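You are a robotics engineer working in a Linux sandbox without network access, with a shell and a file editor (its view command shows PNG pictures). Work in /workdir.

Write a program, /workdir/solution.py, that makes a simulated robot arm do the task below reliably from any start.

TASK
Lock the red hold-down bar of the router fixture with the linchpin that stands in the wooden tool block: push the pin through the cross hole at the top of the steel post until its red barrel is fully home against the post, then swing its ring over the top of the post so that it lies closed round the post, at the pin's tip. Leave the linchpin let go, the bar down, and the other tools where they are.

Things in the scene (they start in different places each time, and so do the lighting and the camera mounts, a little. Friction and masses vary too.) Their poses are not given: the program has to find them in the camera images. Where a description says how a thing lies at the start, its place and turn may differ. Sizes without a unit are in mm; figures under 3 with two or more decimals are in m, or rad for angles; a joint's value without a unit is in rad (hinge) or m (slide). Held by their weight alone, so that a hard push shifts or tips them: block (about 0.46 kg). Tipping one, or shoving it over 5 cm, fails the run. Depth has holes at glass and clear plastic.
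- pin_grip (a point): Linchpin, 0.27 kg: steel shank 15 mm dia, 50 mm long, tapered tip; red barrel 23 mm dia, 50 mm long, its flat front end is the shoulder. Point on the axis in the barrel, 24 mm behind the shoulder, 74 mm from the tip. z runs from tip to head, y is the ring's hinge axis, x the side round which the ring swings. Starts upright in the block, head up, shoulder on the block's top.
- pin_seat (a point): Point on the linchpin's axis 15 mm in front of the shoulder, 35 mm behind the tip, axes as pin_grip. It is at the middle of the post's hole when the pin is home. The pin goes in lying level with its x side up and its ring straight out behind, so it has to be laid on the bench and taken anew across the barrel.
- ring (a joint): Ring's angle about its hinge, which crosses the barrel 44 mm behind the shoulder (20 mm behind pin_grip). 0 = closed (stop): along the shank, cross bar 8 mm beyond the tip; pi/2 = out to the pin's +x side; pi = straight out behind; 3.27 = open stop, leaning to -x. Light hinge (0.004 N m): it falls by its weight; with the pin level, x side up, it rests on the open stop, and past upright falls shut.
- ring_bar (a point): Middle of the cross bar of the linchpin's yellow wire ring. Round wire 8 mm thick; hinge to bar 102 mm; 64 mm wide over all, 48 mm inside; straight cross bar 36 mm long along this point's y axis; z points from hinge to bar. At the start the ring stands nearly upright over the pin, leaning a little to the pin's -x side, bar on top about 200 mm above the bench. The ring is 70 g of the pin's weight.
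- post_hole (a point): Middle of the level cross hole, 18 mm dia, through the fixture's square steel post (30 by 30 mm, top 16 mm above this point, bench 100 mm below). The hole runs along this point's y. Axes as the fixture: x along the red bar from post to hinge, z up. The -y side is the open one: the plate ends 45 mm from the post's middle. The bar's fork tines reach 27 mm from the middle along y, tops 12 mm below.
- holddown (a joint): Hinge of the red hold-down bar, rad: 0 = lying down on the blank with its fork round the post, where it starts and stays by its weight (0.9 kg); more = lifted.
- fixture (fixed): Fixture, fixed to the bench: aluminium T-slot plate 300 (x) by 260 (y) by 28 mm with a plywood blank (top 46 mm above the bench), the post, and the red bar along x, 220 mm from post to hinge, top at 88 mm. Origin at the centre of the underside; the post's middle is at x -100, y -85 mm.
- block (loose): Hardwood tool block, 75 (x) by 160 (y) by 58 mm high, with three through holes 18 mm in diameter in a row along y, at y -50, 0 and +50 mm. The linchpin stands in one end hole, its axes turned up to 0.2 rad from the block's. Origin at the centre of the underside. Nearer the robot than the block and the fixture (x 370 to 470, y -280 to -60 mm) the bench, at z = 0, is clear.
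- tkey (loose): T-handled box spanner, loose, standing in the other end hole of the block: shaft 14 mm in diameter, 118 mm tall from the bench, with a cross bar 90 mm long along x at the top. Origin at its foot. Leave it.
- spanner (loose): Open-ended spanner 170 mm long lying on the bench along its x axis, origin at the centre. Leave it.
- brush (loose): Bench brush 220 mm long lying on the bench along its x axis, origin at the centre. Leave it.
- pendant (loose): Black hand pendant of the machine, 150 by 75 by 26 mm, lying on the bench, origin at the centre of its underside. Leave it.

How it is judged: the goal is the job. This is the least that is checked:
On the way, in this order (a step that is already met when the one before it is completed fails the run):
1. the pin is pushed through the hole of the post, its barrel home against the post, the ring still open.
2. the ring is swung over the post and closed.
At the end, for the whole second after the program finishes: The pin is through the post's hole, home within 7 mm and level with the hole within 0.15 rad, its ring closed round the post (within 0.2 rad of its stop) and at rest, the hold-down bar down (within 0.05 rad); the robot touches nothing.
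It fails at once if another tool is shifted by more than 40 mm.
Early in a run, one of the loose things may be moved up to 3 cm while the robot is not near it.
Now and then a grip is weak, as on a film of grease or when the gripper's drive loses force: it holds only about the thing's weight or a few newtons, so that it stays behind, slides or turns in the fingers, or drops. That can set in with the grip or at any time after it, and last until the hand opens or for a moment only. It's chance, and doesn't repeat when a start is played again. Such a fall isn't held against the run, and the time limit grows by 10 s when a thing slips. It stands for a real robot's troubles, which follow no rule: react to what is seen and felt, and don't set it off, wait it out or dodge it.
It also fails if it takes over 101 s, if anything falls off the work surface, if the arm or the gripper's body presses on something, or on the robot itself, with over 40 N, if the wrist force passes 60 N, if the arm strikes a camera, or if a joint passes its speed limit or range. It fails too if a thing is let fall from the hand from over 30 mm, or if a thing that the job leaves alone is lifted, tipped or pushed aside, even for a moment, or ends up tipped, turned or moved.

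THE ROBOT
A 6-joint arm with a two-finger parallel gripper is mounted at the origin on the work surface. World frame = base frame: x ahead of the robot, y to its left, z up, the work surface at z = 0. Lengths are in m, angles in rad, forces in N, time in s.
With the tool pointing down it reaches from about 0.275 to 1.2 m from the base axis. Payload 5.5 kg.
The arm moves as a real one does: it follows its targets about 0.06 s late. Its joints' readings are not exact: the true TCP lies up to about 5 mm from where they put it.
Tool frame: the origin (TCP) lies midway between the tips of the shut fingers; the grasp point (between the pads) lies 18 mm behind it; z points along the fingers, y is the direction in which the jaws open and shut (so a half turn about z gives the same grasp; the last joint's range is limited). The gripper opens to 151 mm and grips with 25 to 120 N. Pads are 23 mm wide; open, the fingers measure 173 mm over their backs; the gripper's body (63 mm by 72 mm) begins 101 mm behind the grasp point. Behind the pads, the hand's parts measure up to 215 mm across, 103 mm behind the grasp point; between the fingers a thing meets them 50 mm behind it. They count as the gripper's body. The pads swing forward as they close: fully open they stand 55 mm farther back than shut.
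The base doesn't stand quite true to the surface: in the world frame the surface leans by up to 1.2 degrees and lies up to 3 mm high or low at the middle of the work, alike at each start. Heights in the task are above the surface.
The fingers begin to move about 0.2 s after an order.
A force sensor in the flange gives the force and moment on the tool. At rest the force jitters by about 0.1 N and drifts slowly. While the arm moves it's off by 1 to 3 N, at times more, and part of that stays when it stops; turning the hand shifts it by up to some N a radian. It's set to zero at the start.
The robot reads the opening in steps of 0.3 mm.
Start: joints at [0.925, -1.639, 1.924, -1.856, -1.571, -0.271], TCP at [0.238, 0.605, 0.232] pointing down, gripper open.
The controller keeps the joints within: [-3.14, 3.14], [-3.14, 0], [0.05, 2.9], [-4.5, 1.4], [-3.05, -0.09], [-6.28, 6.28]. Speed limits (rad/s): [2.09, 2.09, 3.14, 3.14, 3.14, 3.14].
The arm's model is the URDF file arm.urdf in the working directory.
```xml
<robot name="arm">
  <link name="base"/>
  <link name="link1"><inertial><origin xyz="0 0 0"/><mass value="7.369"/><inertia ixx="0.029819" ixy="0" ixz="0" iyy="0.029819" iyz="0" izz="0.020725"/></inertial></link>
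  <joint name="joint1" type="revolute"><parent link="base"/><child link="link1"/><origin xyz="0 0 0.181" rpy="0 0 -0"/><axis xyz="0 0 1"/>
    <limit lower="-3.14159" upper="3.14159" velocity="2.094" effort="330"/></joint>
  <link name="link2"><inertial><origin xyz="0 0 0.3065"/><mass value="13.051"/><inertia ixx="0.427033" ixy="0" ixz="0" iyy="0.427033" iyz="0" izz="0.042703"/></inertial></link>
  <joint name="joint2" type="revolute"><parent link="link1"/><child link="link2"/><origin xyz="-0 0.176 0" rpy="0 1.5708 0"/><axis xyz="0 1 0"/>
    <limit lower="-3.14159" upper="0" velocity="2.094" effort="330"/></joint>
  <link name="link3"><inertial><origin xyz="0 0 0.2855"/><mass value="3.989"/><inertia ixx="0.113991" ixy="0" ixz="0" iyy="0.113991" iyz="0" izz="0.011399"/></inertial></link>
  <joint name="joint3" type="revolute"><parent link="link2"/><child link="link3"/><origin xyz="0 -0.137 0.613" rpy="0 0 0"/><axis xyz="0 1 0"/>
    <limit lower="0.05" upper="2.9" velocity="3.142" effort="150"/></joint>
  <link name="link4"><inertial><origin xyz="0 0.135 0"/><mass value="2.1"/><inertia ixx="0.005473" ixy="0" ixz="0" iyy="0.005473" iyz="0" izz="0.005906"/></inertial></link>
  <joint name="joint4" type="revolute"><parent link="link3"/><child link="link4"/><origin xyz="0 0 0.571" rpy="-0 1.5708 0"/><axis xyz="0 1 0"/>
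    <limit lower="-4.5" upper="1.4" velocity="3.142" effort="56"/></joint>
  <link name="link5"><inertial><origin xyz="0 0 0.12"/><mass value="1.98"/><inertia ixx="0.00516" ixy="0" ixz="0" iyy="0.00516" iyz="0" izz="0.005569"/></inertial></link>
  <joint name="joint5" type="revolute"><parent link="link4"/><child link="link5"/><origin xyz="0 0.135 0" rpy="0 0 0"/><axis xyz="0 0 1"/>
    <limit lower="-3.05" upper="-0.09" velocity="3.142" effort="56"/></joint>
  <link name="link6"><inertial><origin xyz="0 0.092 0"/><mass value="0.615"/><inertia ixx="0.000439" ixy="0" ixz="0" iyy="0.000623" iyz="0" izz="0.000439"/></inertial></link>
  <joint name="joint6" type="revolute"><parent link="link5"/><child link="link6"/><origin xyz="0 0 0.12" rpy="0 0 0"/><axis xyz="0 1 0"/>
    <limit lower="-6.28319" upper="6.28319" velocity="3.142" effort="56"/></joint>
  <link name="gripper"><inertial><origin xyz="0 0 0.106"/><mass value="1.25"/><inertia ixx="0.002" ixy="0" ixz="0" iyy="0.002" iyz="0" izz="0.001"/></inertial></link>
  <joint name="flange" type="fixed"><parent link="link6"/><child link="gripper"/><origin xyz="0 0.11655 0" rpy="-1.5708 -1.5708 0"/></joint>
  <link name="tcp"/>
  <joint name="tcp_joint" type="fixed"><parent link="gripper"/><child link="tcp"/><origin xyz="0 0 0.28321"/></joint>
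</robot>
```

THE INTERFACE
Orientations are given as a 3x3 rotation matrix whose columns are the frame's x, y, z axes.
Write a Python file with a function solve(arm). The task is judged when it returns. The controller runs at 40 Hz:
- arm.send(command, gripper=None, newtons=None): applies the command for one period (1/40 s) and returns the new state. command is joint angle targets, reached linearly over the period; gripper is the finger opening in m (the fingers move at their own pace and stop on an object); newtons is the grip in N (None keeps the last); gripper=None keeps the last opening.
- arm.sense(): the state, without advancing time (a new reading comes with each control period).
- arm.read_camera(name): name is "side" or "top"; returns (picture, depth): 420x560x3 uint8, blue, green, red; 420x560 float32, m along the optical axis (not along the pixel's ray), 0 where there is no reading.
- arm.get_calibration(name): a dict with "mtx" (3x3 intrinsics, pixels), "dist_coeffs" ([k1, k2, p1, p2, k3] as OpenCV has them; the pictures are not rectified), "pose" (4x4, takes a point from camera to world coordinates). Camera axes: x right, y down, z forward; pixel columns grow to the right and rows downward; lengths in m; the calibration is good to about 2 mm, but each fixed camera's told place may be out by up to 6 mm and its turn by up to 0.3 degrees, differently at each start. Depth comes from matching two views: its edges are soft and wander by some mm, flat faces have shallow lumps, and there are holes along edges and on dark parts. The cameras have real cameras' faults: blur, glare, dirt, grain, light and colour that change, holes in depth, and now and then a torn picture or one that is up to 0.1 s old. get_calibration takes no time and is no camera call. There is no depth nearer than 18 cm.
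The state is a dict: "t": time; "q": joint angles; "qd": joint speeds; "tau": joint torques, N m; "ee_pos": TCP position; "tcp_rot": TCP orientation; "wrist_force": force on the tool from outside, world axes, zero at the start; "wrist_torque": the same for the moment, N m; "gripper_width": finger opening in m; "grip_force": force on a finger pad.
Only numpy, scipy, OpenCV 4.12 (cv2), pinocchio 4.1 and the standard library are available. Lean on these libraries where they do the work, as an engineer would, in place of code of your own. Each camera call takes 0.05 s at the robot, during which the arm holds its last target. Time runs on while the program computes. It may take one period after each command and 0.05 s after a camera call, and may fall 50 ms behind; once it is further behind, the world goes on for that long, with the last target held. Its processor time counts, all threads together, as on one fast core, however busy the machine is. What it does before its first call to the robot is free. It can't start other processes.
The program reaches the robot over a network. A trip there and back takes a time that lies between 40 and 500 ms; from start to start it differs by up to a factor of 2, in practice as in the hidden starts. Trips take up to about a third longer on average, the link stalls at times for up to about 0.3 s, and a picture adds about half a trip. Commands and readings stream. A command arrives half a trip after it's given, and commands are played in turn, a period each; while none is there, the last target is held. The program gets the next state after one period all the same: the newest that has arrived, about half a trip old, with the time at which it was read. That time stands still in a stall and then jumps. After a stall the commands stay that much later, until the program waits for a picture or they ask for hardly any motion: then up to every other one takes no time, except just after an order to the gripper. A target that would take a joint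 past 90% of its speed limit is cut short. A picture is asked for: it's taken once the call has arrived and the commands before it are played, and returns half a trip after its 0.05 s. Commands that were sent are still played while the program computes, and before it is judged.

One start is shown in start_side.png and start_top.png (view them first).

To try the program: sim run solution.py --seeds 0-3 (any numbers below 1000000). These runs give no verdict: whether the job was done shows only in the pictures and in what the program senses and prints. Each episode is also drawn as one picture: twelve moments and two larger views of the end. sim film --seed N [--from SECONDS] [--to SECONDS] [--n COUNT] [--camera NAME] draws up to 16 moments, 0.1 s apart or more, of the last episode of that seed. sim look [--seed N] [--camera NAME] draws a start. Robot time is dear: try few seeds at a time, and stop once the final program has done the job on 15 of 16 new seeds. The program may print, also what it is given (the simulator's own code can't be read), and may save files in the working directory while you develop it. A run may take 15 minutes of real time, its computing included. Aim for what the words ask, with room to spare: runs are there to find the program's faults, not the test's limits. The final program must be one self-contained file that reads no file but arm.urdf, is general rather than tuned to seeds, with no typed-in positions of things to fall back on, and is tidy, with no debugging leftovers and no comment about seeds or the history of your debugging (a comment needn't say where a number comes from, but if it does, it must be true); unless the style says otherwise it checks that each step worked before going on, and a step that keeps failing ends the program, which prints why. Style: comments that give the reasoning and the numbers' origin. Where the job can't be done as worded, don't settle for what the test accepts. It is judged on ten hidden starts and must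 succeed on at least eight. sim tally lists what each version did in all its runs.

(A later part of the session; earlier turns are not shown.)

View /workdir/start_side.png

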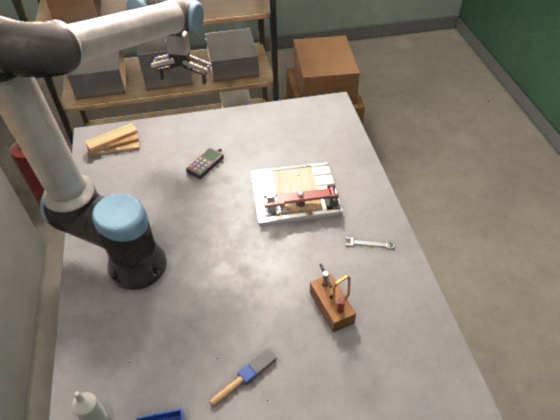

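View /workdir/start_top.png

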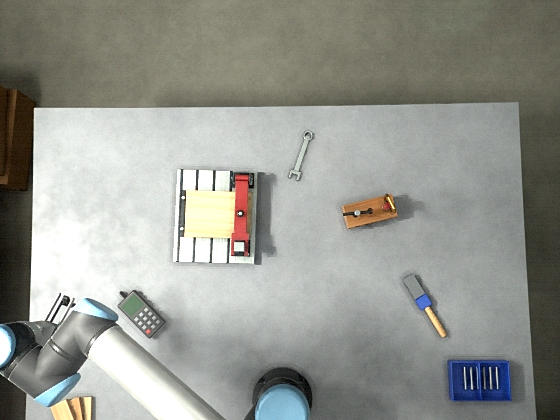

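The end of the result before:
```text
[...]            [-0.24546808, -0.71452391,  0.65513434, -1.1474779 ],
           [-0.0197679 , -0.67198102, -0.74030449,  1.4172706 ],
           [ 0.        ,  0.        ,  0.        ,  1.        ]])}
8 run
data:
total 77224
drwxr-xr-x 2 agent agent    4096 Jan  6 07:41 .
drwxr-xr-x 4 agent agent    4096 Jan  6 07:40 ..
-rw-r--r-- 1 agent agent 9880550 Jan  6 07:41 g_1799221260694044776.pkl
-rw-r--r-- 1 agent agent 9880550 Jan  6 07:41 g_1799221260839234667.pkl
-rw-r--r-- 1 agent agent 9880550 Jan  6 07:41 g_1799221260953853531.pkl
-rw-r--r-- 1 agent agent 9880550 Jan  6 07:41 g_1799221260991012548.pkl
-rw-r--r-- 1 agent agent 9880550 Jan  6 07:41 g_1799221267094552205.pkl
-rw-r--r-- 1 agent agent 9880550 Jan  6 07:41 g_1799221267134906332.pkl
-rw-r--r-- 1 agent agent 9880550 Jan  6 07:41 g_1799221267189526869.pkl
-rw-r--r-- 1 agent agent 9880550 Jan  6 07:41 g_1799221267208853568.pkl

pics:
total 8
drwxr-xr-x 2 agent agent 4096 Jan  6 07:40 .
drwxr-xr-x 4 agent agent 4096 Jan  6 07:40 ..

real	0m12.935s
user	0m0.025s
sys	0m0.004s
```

```bash
cd /workdir/data; mv *839234667.pkl g0.pkl; mv *991012548.pkl g1.pkl; mv *694044776.pkl g2.pkl; mv *953853531.pkl g3.pkl; mv *208853568.pkl g4.pkl; mv *134906332.pkl g5.pkl; mv *094552205.pkl g6.pkl; mv *189526869.pkl g7.pkl; cd ..
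cat > v.py <<'E'
import pickle,cv2,numpy as np
D=[pickle.load(open(f'data/g{i}.pkl','rb')) for i in range(8)]
for c in('top','side'):
    t=[d[c][0][0] for d in D]+[cv2.applyColorMap(np.clip((D[0][c][0][1]-1.4)*360,0,255).astype('u1'),cv2.COLORMAP_JET)]
    cv2.imwrite(f'm_{c}.png',np.vstack([np.hstack(t[i:i+3]) for i in(0,3,6)]))
E
python3 v.py
```

View /workdir/m_top.png

View /workdir/m_side.png

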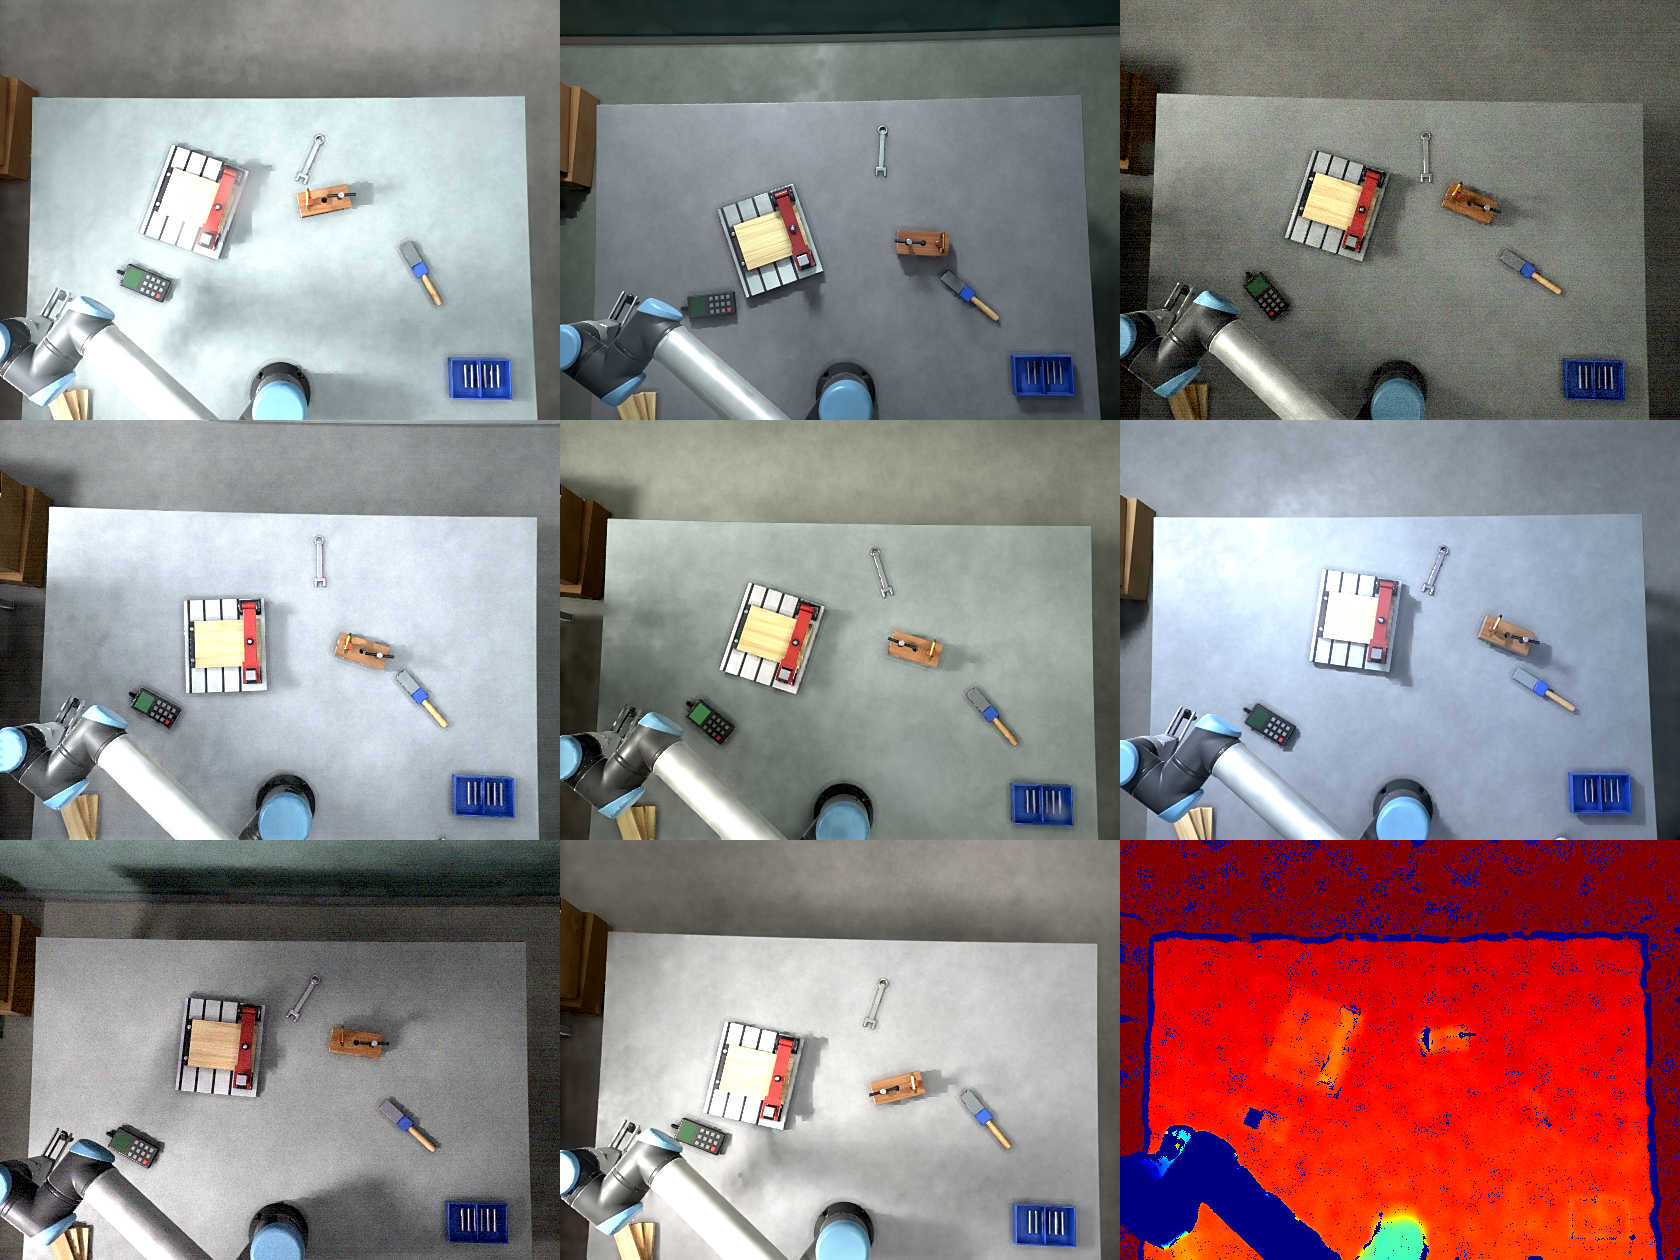

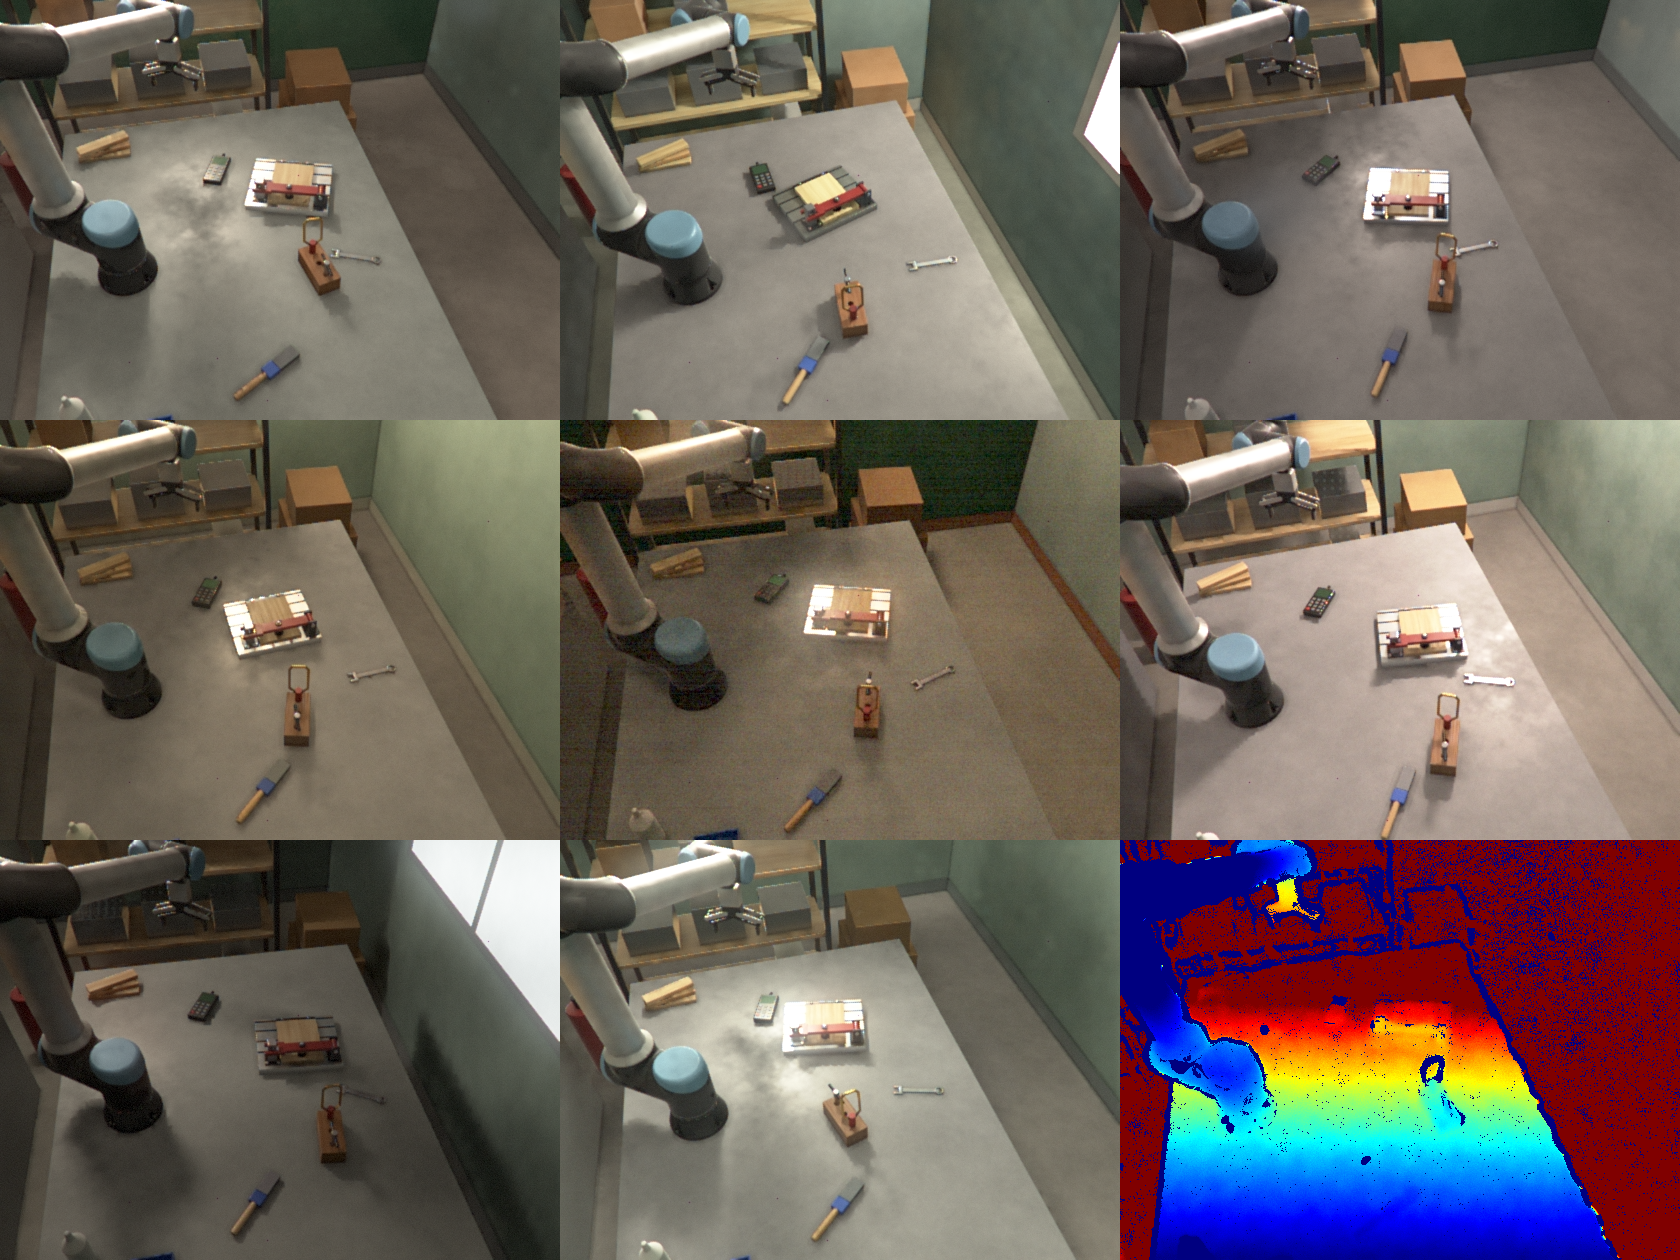

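```bash
cd /workdir; cat > geo.py <<'E'
import pickle,cv2,numpy as np
def proj(cal,P):
    T=np.linalg.inv(cal['pose']);P=np.atleast_2d(P).astype(float)
    return cv2.projectPoints(P,cv2.Rodrigues(T[:3,:3])[0],T[:3,3],cal['mtx'],cal['dist_coeffs'])[0][:,0]
def rays(cal,uv):
    n=cv2.undistortPoints(np.asarray(uv,float).reshape(-1,1,2),cal['mtx'],cal['dist_coeffs'])[:,0]
    return np.c_[n,np.ones(len(n))]@cal['pose'][:3,:3].T
def onz(cal,uv,z):
    r=rays(cal,uv);o=cal['pose'][:3,3];return o+r*((z-o[2])/r[:,2])[:,None]
def cloud(cal,dep):
    v,u=np.mgrid[:420,:560];r=rays(cal,np.c_[u.ravel(),v.ravel()])
    return (cal['pose'][:3,3]+r*dep.reshape(-1,1)).reshape(420,560,3)
def crop(im,c,h,f):
    return cv2.resize(cv2.getRectSubPix(im,(2*h+1,2*h+1),(float(round(c[0])),float(round(c[1])))),None,fx=f,fy=f,interpolation=cv2.INTER_CUBIC)
E
cat > v.py <<'E'
from geo import *
D=[pickle.load(open(f'data/g{i}.pkl','rb')) for i in range(8)]
B=[(326,200),(362,244),(352,204),(364,231),(355,229),(389,215),(356,203),(337,248)]
Pp=[(209,239),(245,260),(231,242),(252,255),(230,255),(257,236),(245,242),(212,272)]
o=[];o2=[]
for d,b,p in zip(D,B,Pp):
    P=onz(d['top_cal'],[b],.058)[0];Q=onz(d['top_cal'],[p],.116)[0];print(P,Q)
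    av=lambda c:np.mean([x[0] for x in d[c]],0).astype('u1')
    o.append(np.vstack([crop(av('top'),b,42,5),crop(av('side'),proj(d['side_cal'],P+[0,0,.04])[0],42,5)]))
    o2.append(np.vstack([crop(av('top'),np.add(p,(0,-25)),52,4),crop(av('side'),proj(d['side_cal'],Q+[.1,0,-.04])[0],52,4)]))
    for c in('top','side'):
      for k in range(2):
        C=cloud(d[c+'_cal'],d[c][k][1]);m=(d[c][k][1]>0)&(C[...,0]>.25)&(C[...,0]<1)&(abs(C[...,1])<.6)&(abs(C[...,2])<.03)
        X=C[m];A=np.c_[X[:,0]-.6,X[:,1],np.ones(len(X))];w=np.ones(len(X),bool)
        for i in range(4):
            co=np.linalg.lstsq(A[w],X[w,2],rcond=None)[0];r=X[:,2]-A@co;w=abs(r)<2.5*r[w].std()
        print('  ',c,co.round(4),r[w].std().round(4))
cv2.imwrite('z.png',np.vstack([np.hstack(o[:4]),np.hstack(o[4:])]))
cv2.imwrite('z2.png',np.vstack([np.hstack(o2[:4]),np.hstack(o2[4:])]))
E
python3 v.py
```

View /workdir/z.png

View /workdir/z2.png

```text
[ 0.60882563 -0.14599351  0.058     ] [0.48543833 0.21719368 0.116     ]
   top [-0.0087 -0.0073 -0.0076] 0.0077
   top [-0.0075 -0.0068 -0.0071] 0.0075
   side [-0.0079 -0.0068 -0.0035] 0.0051
   side [-0.007  -0.0063 -0.0034] 0.0049
[ 0.4599531  -0.24132825  0.058     ] [0.41576547 0.12828384 0.116     ]
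   top [-0.0057 -0.0052 -0.0058] 0.0078
   top [-0.007  -0.0041 -0.0062] 0.0078
   side [-0.0084 -0.0123  0.0009] 0.005
   side [-0.0089 -0.011   0.0015] 0.0051
[ 0.6061763  -0.23021016  0.058     ] [0.47560321 0.15188739 0.116     ]
   top [-0.0027 -0.0109  0.0062] 0.0077
   top [-0.0031 -0.0074  0.0065] 0.008
   side [ 0.0016 -0.0074  0.005 ] 0.0054
   side [ 0.0022 -0.0072  0.0051] 0.0052
[ 0.49514394 -0.24632124  0.058     ] [0.41026344 0.10664787 0.116     ]
   top [-0.0046 -0.0142  0.0038] 0.0079
   top [-0.0065 -0.0116  0.0035] 0.0079
   side [-0.0049 -0.0145 -0.0065] 0.0052
   side [-0.007  -0.0137 -0.0062] 0.0051
[ 0.5203937  -0.22086219  0.058     ] [0.43142593 0.17165841 0.116     ]
   top [-0.0065 -0.0091 -0.0003] 0.0076
   top [-0.0048 -0.0099 -0.0007] 0.0079
   side [-0.0105 -0.0078  0.0021] 0.0052
   side [-0.0093 -0.0074  0.0022] 0.0051
[ 0.54491147 -0.3444667   0.058     ] [0.48184555 0.07505623 0.116     ]
   top [-0.005  -0.0099 -0.0141] 0.0072
   top [-0.0046 -0.0106 -0.014 ] 0.0071
   side [-0.0034 -0.008   0.0096] 0.0052
   side [-0.0016 -0.0082  0.0097] 0.0051
[ 0.60550695 -0.24800889  0.058     ] [0.47505473 0.10051648 0.116     ]
   top [-0.0048 -0.0152 -0.0022] 0.0076
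   top [-0.0048 -0.0166 -0.002 ] 0.0079
   side [ 0.0022 -0.0115 -0.0005] 0.0053
   side [ 0.0013 -0.0118 -0.0008] 0.0053
[ 0.4596274  -0.15980611  0.058     ] [0.37310058 0.22449538 0.116     ]
   top [-0.0012 -0.0114 -0.0025] 0.0078
   top [-0.0034 -0.0112 -0.0026] 0.0077
   side [-0.003  -0.0113 -0.0006] 0.0049
   side [-0.0038 -0.0108 -0.0003] 0.0051
```

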